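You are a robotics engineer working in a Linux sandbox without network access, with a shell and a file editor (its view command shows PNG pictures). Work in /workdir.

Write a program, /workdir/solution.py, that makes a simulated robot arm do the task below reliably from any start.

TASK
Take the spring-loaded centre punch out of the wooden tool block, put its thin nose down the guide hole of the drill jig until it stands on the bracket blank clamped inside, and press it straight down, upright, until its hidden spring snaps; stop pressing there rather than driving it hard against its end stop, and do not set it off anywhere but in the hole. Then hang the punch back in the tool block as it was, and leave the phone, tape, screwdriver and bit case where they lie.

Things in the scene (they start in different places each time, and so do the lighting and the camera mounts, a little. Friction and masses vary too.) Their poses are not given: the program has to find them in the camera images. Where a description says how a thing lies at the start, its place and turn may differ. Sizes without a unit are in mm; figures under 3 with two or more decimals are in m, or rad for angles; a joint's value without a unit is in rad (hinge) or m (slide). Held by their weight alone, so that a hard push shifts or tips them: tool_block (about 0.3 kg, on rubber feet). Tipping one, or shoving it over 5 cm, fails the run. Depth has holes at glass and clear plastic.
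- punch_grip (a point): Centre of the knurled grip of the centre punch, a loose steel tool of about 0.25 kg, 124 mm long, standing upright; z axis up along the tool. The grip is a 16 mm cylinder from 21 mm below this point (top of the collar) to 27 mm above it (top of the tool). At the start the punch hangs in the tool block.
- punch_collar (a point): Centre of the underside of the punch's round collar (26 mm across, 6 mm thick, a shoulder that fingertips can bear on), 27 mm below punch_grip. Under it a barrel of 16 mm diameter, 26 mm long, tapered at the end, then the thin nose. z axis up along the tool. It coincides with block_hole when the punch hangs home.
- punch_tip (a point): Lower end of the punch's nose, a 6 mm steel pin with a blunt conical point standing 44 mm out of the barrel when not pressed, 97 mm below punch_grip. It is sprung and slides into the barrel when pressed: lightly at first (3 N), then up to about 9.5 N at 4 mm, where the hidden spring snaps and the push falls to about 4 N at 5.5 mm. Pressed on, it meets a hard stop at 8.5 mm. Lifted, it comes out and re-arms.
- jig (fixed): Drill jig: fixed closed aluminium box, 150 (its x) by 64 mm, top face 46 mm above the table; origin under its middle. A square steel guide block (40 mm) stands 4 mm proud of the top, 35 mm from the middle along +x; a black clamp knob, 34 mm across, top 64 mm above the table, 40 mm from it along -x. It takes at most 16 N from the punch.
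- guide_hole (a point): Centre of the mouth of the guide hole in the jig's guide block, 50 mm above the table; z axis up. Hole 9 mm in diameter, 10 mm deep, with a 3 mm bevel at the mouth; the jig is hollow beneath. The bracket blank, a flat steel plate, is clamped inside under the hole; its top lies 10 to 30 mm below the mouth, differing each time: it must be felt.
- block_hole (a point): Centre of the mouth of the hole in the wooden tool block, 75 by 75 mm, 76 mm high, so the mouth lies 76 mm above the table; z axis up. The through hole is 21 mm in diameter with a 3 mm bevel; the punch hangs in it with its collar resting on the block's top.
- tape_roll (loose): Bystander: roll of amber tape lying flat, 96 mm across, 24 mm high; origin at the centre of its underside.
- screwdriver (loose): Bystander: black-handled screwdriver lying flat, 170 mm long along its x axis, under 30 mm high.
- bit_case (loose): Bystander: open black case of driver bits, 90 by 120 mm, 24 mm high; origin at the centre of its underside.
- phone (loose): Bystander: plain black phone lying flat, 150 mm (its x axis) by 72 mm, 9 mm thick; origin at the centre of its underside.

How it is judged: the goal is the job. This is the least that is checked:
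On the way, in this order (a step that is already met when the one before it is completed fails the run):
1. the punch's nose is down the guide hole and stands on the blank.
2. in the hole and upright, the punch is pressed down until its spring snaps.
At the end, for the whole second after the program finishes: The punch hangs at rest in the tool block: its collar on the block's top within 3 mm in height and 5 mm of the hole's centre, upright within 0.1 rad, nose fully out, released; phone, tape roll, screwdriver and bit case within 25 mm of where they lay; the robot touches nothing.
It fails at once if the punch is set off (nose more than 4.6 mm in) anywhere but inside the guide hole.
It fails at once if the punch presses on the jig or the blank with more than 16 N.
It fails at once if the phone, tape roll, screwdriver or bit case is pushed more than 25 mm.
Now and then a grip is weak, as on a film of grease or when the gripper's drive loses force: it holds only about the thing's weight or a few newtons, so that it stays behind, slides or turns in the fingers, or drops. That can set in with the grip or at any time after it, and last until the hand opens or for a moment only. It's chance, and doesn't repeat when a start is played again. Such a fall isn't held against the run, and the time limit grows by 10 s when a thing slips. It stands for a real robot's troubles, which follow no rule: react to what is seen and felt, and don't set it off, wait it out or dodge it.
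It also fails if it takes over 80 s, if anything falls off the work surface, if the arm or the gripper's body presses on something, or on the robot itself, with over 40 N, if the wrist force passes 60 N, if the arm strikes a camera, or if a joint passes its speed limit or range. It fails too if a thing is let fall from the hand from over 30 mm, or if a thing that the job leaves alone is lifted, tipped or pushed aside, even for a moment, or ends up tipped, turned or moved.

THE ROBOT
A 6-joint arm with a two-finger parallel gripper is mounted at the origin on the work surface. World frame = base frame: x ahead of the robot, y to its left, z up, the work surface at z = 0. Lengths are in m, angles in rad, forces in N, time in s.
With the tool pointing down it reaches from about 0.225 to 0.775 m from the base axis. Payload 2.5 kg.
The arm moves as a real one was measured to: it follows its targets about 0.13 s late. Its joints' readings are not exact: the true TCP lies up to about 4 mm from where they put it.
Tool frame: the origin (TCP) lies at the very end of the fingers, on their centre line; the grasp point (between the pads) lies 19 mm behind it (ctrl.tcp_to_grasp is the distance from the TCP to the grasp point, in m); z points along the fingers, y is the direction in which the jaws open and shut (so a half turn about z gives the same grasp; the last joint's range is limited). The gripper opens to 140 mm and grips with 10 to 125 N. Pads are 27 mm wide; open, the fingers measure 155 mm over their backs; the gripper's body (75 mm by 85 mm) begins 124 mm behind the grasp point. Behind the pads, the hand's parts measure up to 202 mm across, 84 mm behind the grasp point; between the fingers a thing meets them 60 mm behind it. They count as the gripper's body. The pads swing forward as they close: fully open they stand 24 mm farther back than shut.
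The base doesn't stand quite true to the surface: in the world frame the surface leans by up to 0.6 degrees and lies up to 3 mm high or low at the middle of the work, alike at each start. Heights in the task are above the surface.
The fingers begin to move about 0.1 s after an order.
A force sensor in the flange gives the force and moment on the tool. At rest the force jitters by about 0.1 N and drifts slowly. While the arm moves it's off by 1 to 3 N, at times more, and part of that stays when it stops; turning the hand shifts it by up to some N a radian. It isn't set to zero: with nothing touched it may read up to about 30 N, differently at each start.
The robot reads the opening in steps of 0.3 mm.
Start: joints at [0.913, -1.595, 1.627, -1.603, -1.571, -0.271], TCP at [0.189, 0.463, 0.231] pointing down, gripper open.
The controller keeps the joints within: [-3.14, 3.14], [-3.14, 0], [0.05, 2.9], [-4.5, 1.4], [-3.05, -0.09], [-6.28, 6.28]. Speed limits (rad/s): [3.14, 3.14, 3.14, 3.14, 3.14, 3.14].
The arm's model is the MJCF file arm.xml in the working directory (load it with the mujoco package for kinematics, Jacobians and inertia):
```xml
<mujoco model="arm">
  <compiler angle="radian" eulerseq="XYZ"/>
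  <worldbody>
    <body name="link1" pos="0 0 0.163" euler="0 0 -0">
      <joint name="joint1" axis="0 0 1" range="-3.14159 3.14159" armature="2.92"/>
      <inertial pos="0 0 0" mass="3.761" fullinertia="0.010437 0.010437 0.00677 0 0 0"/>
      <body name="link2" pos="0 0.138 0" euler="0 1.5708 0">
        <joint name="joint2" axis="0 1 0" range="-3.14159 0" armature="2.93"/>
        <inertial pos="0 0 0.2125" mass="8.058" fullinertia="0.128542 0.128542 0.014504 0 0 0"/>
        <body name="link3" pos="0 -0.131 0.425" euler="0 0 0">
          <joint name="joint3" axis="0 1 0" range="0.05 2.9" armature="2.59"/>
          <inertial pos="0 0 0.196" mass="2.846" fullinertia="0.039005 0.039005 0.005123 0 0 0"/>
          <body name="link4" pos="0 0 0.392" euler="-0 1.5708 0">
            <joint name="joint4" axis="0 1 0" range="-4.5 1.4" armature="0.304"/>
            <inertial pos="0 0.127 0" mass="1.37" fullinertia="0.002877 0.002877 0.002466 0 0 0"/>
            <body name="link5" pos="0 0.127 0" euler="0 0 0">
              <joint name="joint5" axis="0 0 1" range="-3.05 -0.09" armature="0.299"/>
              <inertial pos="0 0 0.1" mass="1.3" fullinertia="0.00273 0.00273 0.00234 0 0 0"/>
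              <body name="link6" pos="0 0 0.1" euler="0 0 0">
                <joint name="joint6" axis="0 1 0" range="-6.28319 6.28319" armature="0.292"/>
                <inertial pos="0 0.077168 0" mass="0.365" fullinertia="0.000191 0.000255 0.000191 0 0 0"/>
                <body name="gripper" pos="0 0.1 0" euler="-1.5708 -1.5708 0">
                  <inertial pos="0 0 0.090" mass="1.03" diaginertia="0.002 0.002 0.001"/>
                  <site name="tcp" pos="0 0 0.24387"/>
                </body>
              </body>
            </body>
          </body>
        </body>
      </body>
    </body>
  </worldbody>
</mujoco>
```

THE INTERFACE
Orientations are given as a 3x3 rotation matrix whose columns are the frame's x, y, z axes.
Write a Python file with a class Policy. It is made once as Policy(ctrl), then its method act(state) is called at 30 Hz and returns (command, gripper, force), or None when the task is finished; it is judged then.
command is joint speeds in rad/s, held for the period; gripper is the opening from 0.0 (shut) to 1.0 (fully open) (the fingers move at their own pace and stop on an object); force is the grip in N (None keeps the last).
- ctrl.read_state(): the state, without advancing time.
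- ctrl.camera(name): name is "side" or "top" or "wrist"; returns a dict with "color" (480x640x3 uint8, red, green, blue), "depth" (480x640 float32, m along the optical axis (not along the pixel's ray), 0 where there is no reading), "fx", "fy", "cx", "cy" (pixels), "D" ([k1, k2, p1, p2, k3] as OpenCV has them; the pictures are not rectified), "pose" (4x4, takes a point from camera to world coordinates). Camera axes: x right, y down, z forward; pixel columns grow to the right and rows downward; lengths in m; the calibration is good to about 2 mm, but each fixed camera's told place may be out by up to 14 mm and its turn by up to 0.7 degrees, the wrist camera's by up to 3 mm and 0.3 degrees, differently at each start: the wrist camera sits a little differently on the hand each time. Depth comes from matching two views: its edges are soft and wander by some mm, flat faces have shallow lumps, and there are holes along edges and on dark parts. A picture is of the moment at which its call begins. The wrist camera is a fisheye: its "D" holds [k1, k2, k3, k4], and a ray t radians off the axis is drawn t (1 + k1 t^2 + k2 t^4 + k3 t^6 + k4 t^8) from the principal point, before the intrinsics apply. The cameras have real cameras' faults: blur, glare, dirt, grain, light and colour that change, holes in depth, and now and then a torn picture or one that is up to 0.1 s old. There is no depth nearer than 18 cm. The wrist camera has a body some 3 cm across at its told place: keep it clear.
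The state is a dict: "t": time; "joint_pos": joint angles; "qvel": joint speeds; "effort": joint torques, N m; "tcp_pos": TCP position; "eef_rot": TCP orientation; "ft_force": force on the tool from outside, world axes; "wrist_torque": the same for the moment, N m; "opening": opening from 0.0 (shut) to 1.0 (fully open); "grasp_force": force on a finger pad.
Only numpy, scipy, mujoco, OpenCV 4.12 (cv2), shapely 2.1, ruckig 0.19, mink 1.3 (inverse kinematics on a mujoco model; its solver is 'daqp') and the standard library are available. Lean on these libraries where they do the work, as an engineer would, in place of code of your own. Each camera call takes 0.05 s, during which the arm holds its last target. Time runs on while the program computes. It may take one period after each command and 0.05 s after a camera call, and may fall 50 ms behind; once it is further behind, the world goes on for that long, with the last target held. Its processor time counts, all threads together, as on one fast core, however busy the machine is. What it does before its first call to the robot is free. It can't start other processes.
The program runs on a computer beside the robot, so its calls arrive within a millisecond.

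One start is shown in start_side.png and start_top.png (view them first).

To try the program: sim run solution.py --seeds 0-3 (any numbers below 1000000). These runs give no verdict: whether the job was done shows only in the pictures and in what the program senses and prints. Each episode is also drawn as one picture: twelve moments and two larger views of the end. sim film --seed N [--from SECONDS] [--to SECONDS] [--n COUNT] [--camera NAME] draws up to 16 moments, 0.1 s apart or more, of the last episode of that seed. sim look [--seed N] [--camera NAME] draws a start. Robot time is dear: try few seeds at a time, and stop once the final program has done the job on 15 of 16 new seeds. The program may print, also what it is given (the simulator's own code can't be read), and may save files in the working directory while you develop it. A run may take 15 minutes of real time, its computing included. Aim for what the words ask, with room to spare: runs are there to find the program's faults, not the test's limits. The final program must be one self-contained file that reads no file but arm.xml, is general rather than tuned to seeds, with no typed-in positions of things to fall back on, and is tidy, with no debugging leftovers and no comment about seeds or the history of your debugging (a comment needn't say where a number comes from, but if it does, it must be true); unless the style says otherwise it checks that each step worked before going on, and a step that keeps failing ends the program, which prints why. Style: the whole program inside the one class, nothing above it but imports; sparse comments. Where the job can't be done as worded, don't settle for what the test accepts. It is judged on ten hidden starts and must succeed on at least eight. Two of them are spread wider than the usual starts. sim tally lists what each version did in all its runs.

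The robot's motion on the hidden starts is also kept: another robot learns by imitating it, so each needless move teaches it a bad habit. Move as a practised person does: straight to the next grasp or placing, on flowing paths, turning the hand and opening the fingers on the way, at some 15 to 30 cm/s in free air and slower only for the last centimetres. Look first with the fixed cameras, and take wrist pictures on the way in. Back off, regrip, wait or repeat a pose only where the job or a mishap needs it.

View /workdir/start_side.png

View /workdir/start_top.png

```bash
cd /workdir; ls -la; cat arm.xml | head -5; sim --help; sim run --help; sim look --help; sim film --help; nproc; python -V
```

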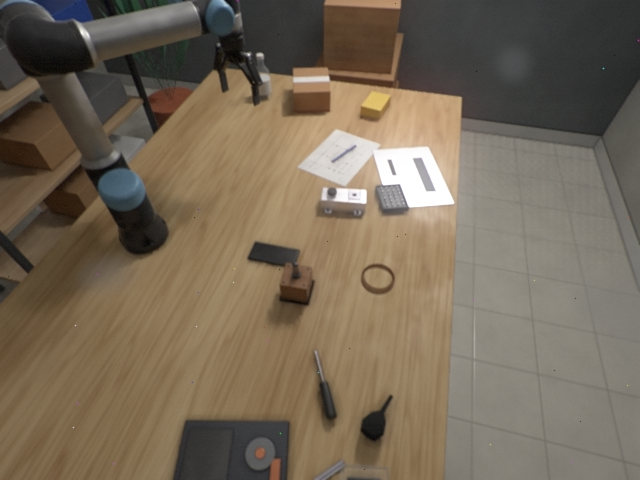

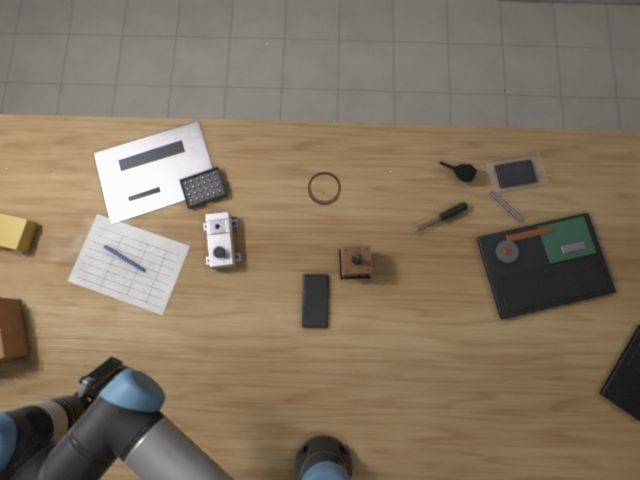

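```text
total 668
drwxr-xr-x  3 agent agent   4096 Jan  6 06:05 .
drwxr-xr-x 23 root  root    4096 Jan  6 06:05 ..
-rw-r--r--  1 agent agent   1910 Jan  1  1970 arm.xml
drwxr-xr-x  2 agent agent   4096 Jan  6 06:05 pics
-rw-r--r--  1 agent agent 349286 Jan  1  1970 start_side.png
-rw-r--r--  1 agent agent 313542 Jan  1  1970 start_top.png
<mujoco model="arm">
  <compiler angle="radian" eulerseq="XYZ"/>
  <worldbody>
    <body name="link1" pos="0 0 0.163" euler="0 0 -0">
      <joint name="joint1" axis="0 0 1" range="-3.14159 3.14159" armature="2.92"/>
usage: sim [-h] {run,look,film,tally} ...

positional arguments:
  {run,look,film,tally}

options:
  -h, --help            show this help message and exit
usage: sim run [-h] [--seeds SEEDS] [--film] program

positional arguments:
  program

options:
  -h, --help     show this help message and exit
  --seeds SEEDS
  --film
usage: sim look [-h] [--seed SEED] [--camera CAMERA]

options:
  -h, --help       show this help message and exit
  --seed SEED
  --camera CAMERA
usage: sim film [-h] [--seed SEED] [--from START] [--to STOP] [--n N]
                [--camera CAMERA]

options:
  -h, --help       show this help message and exit
  --seed SEED
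  --from START
  --to STOP
  --n N
  --camera CAMERA
4
Python 3.13.15
```

```bash
cd /workdir; for s in 1 2 3 4 5 6; do sim look --seed $s --camera top; done; sim look --seed 1 --camera wrist; sim look --seed 1 --camera side; ls pics; python -c "import matplotlib; print('mpl')"; pip list 2>/dev/null
```

```text
picture: /workdir/pics/look_1.png
picture: /workdir/pics/look_2.png
picture: /workdir/pics/look_3.png
picture: /workdir/pics/look_4.png
picture: /workdir/pics/look_5.png
picture: /workdir/pics/look_6.png
picture: /workdir/pics/look_7.png
picture: /workdir/pics/look_8.png
look_1.png
look_2.png
look_3.png
look_4.png
look_5.png
look_6.png
look_7.png
look_8.png
Traceback (most recent call last):
  File "<string>", line 1, in <module>
    import matplotlib; print('mpl')
    ^^^^^^^^^^^^^^^^^
ModuleNotFoundError: No module named 'matplotlib'
```

```bash
cd /workdir; python -c "
import cv2,numpy as np
I=[cv2.imread(f'pics/look_{i}.png') for i in range(1,9)]
print([i.shape for i in I])
cv2.imwrite('m.png',np.vstack([np.hstack(I[0:2]),np.hstack(I[2:4]),np.hstack(I[4:6]),np.hstack(I[6:8])]))"
```

View /workdir/m.png

```text
[(480, 640, 3), (480, 640, 3), (480, 640, 3), (480, 640, 3), (480, 640, 3), (480, 640, 3), (480, 640, 3), (480, 640, 3)]
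```

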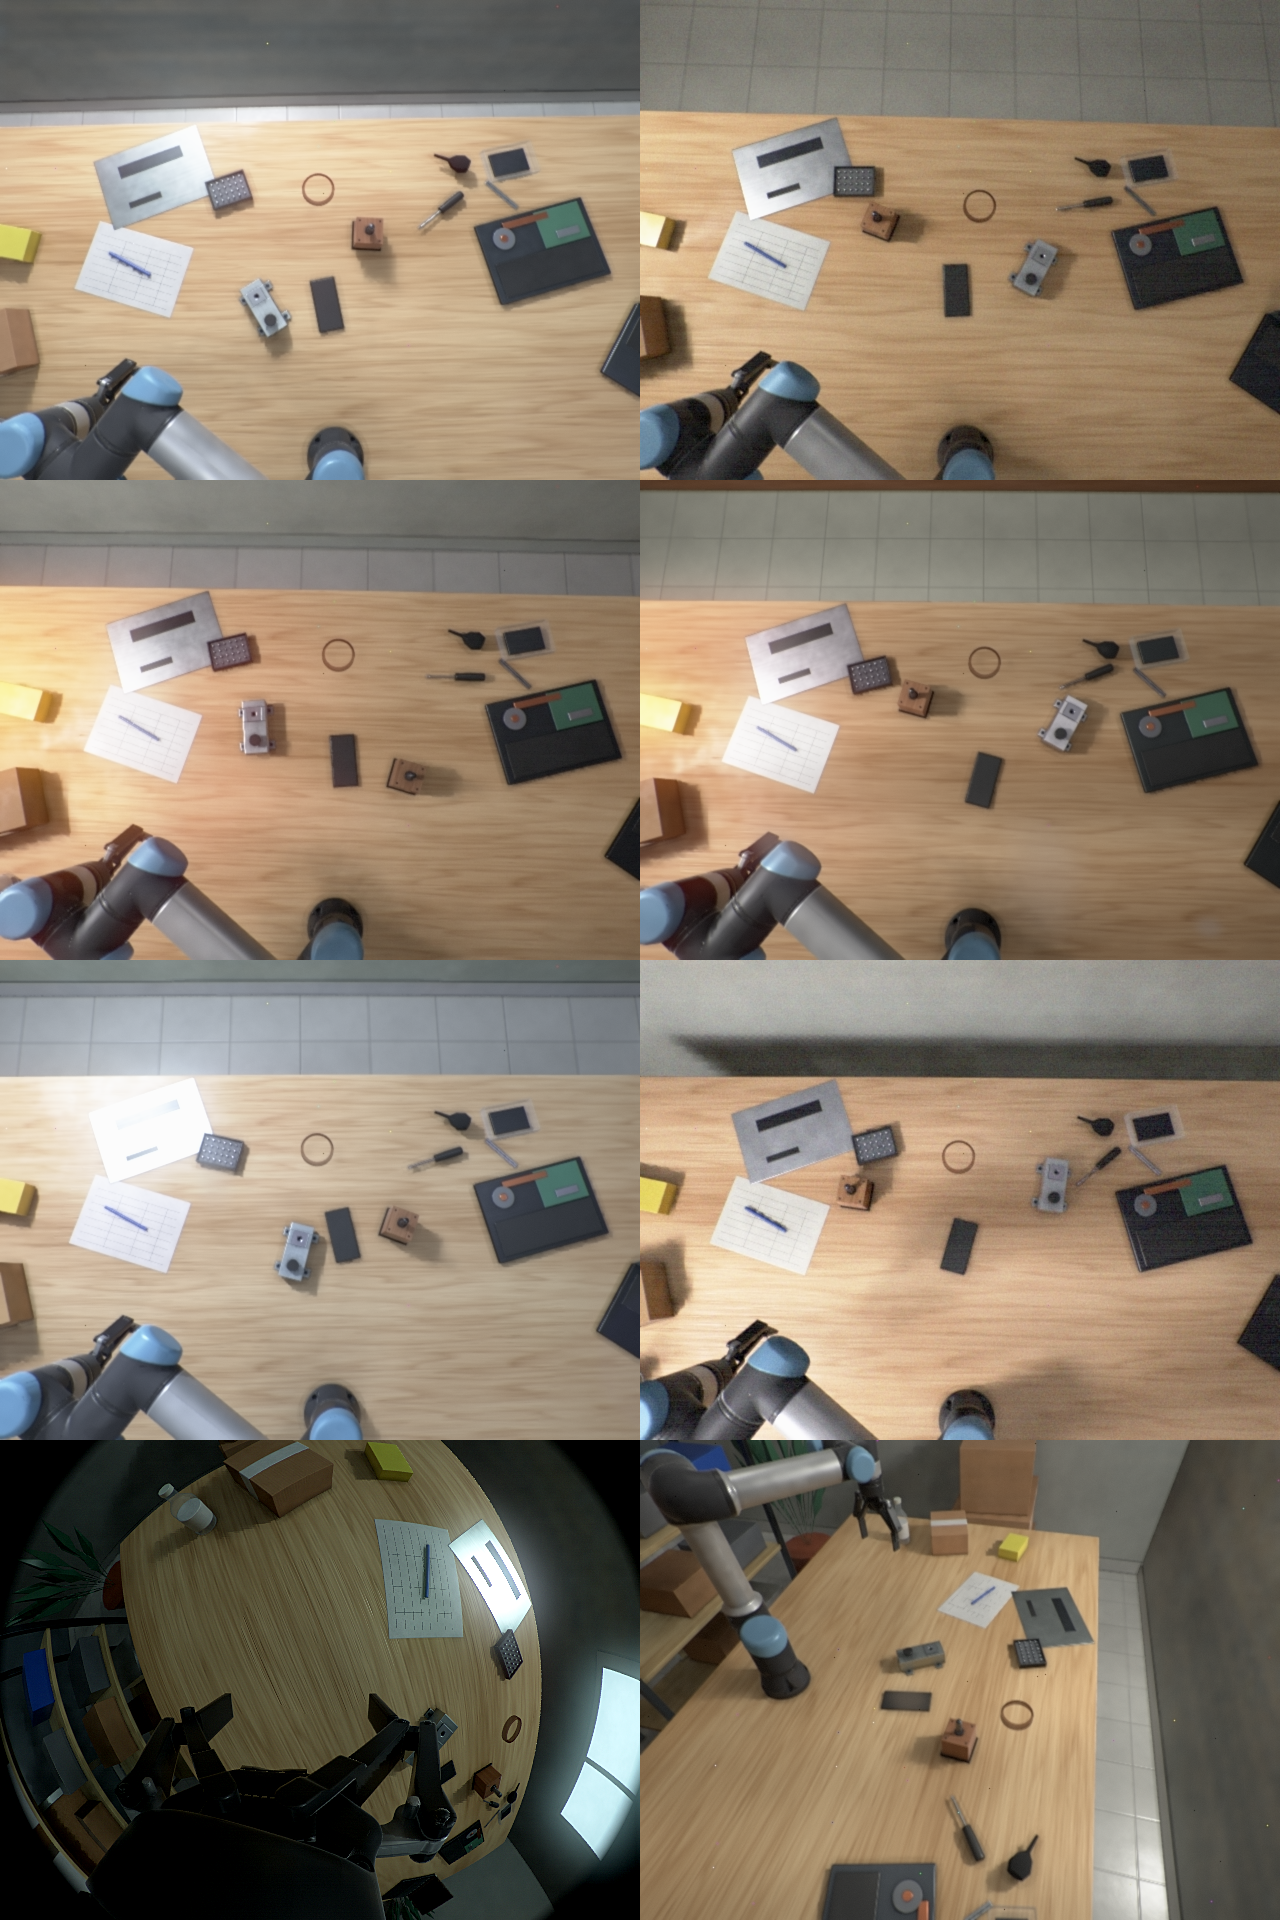

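```bash
cd /workdir; mkdir -p d; cat > cap.py <<'E'
import numpy as np, pickle, os, time
class Policy:
    def __init__(s, ctrl):
        s.c=ctrl
    def act(s, st):
        out={'st':st}
        for n in ['top','side','wrist']:
            out[n]=[s.c.camera(n) for _ in range(2)]
        i=len([f for f in os.listdir('d') if f.startswith('s')])
        pickle.dump(out,open(f'd/s{i}.pkl','wb'))
        np.set_printoptions(precision=4,suppress=True)
        if i==0:
            print(st, s.c.tcp_to_grasp,[a for a in dir(s.c) if a[0]!='_'])
            for n in ['top','side','wrist']:
                print(n,{k:v for k,v in out[n][0].items() if k not in('color','depth')})
        return None
E
time sim run cap.py --seeds 0-7; ls d pics
```

```text
seed 0: ran (1.6 s)
  peaks (forces smoothed over 0.04 s; joint_speed as a share of its limit): {'wrist_N': 0.02, 'joint_speed': 0.0}
seed 1: ran (1.6 s)
  peaks (forces smoothed over 0.04 s; joint_speed as a share of its limit): {'wrist_N': 0.02, 'joint_speed': 0.0}
seed 2: ran (1.6 s)
  peaks (forces smoothed over 0.04 s; joint_speed as a share of its limit): {'wrist_N': 0.02, 'joint_speed': 0.0}
  printed:
    {'t': 0.0, 'joint_pos': array([ 0.9127, -1.5945,  1.6272, -1.6035, -1.5708, -0.2713]), 'qvel': array([-0.0004, -0.0006,  0.0008,  0.0005,  0.001 , -0.0006]), 'effort': array([  0.247 , -22.8187, -23.6917,  -2.6484,  -0.0022,  -0.0158]), 'tcp_pos': array([0.1886, 0.4631, 0.2312]), 'eef_rot': array([[ 0.3772,  0.9261,  0.    ],
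           [ 0.9261, -0.3772,  0.    ],
           [ 0.    ,  0.    , -1.    ]]), 'ft_force': array([ -0.671 ,  -6.3566, -24.9874]), 'wrist_torque': array([ 0.2285,  0.3341, -0.0902]), 'grasp_force': 0.0, 'opening': 0.9994285714285712} 0.0188 ['Unreachable', 'camera', 'read_state', 'tcp_to_grasp']
    top {'fx': 430.63, 'fy': 430.56, 'cx': 314.25, 'cy': 244.6, 'D': array([-0.0498,  0.0519, -0.0003,  0.0008, -0.0152]), 'pose': array([[ 0.0129, -0.9824,  0.1866,  0.3519],
           [-0.9997, -0.0167, -0.0186,  0.0625],
           [ 0.0214, -0.1863, -0.9823,  1.2454],
           [ 0.    ,  0.    ,  0.    ,  1.    ]])}
    side {'fx': 393.61, 'fy': 393.09, 'cx': 317.26, 'cy': 241.02, 'D': array([-0.0497,  0.0598, -0.0006,  0.0012, -0.021 ]), 'pose': array([[ 0.9666,  0.2125, -0.1432,  0.7461],
           [ 0.255 , -0.7432,  0.6186, -0.6703],
           [ 0.025 , -0.6345, -0.7725,  0.973 ],
           [ 0.    ,  0.    ,  0.    ,  1.    ]])}
    wrist {'fx': 213.0, 'fy': 213.1, 'cx': 319.5, 'cy': 239.5, 'D': array([-0.0129, -0.0052,  0.    ,  0.    ]), 'pose': array([[ 0.926 , -0.37  , -0.0756,  0.231 ],
           [-0.3776, -0.9073, -0.1849,  0.5174],
           [-0.0001,  0.1998, -0.9798,  0.4547],
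           [ 0.    ,  0.    ,  0.    ,  1.    ]])}
seed 3: ran (1.6 s)
  peaks (forces smoothed over 0.04 s; joint_speed as a share of its limit): {'wrist_N': 0.02, 'joint_speed': 0.0}
seed 4: ran (1.6 s)
  peaks (forces smoothed over 0.04 s; joint_speed as a share of its limit): {'wrist_N': 0.02, 'joint_speed': 0.0}
seed 5: ran (1.6 s)
  peaks (forces smoothed over 0.04 s; joint_speed as a share of its limit): {'wrist_N': 0.02, 'joint_speed': 0.0}
seed 6: ran (1.6 s)
  peaks (forces smoothed over 0.04 s; joint_speed as a share of its limit): {'wrist_N': 0.02, 'joint_speed': 0.0}
seed 7: ran (1.6 s)
  peaks (forces smoothed over 0.04 s; joint_speed as a share of its limit): {'wrist_N': 0.02, 'joint_speed': 0.0}
8 run
d:
s0.pkl
s1.pkl
s2.pkl
s3.pkl
s4.pkl
s5.pkl
s6.pkl
s7.pkl

pics:
look_1.png
look_2.png
look_3.png
look_4.png
look_5.png
look_6.png
look_7.png
look_8.png

real	0m43.947s
user	0m0.054s
sys	0m0.035s
```

```bash
cd /workdir; cat > u.py <<'E'
import numpy as np,cv2,pickle
np.set_printoptions(precision=4,suppress=True,linewidth=160)
def K(c): return np.array([[c['fx'],0,c['cx']],[0,c['fy'],c['cy']],[0,0,1.]])
def cloud(c,fish=False):
    uv=np.stack(np.meshgrid(np.arange(640.),np.arange(480.)),-1).reshape(-1,1,2)
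    n=(cv2.fisheye.undistortPoints(uv,K(c),np.array(c['D'])) if fish else cv2.undistortPoints(uv,K(c),np.array(c['D']))).reshape(480,640,2)
    p=np.dstack([n,np.ones((480,640))])*c['depth'][...,None]
    return p@c['pose'][:3,:3].T+c['pose'][:3,3]
def hm(z,d,lo=-0.02,hi=0.14):
    im=cv2.applyColorMap((np.clip((z-lo)/(hi-lo),0,1)*255).astype(np.uint8),cv2.COLORMAP_TURBO); im[d==0]=0; return im
E
python -c "
from u import *
rows=[]
for i in [0,3,5,6]:
    o=pickle.load(open(f'd/s{i}.pkl','rb'))
    r=[]
    for n,sl in (('top',np.s_[140:360,170:470]),('side',np.s_[140:360,190:490])):
        c=o[n][0];P=cloud(c)
        r+=[c['color'][...,::-1][sl],hm(P[...,2],c['depth'])[sl]]
    rows.append(np.hstack(r))
    st=o['st'];T=np.eye(4);T[:3,:3]=st['eef_rot'];T[:3,3]=st['tcp_pos']
    print(np.linalg.inv(T)@o['wrist'][0]['pose'])
cv2.imwrite('m.png',cv2.resize(np.vstack(rows),None,fx=1.6,fy=1.6,interpolation=cv2.INTER_NEAREST))"
```

View /workdir/m.png

```text
[[-0.0004 -0.9798 -0.1998  0.0663]
 [ 1.     -0.0004 -0.0002  0.0188]
 [ 0.0001 -0.1998  0.9798 -0.2235]
 [ 0.      0.      0.      1.    ]]
[[-0.0004 -0.9798 -0.1998  0.0663]
 [ 1.     -0.0004 -0.0002  0.0188]
 [ 0.0001 -0.1998  0.9798 -0.2235]
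 [ 0.      0.      0.      1.    ]]
[[-0.0004 -0.9798 -0.1998  0.0663]
 [ 1.     -0.0004 -0.0002  0.0188]
 [ 0.0001 -0.1998  0.9798 -0.2235]
 [ 0.      0.      0.      1.    ]]
[[-0.0004 -0.9798 -0.1998  0.0663]
 [ 1.     -0.0004 -0.0002  0.0188]
 [ 0.0001 -0.1998  0.9798 -0.2235]
 [ 0.      0.      0.      1.    ]]
```

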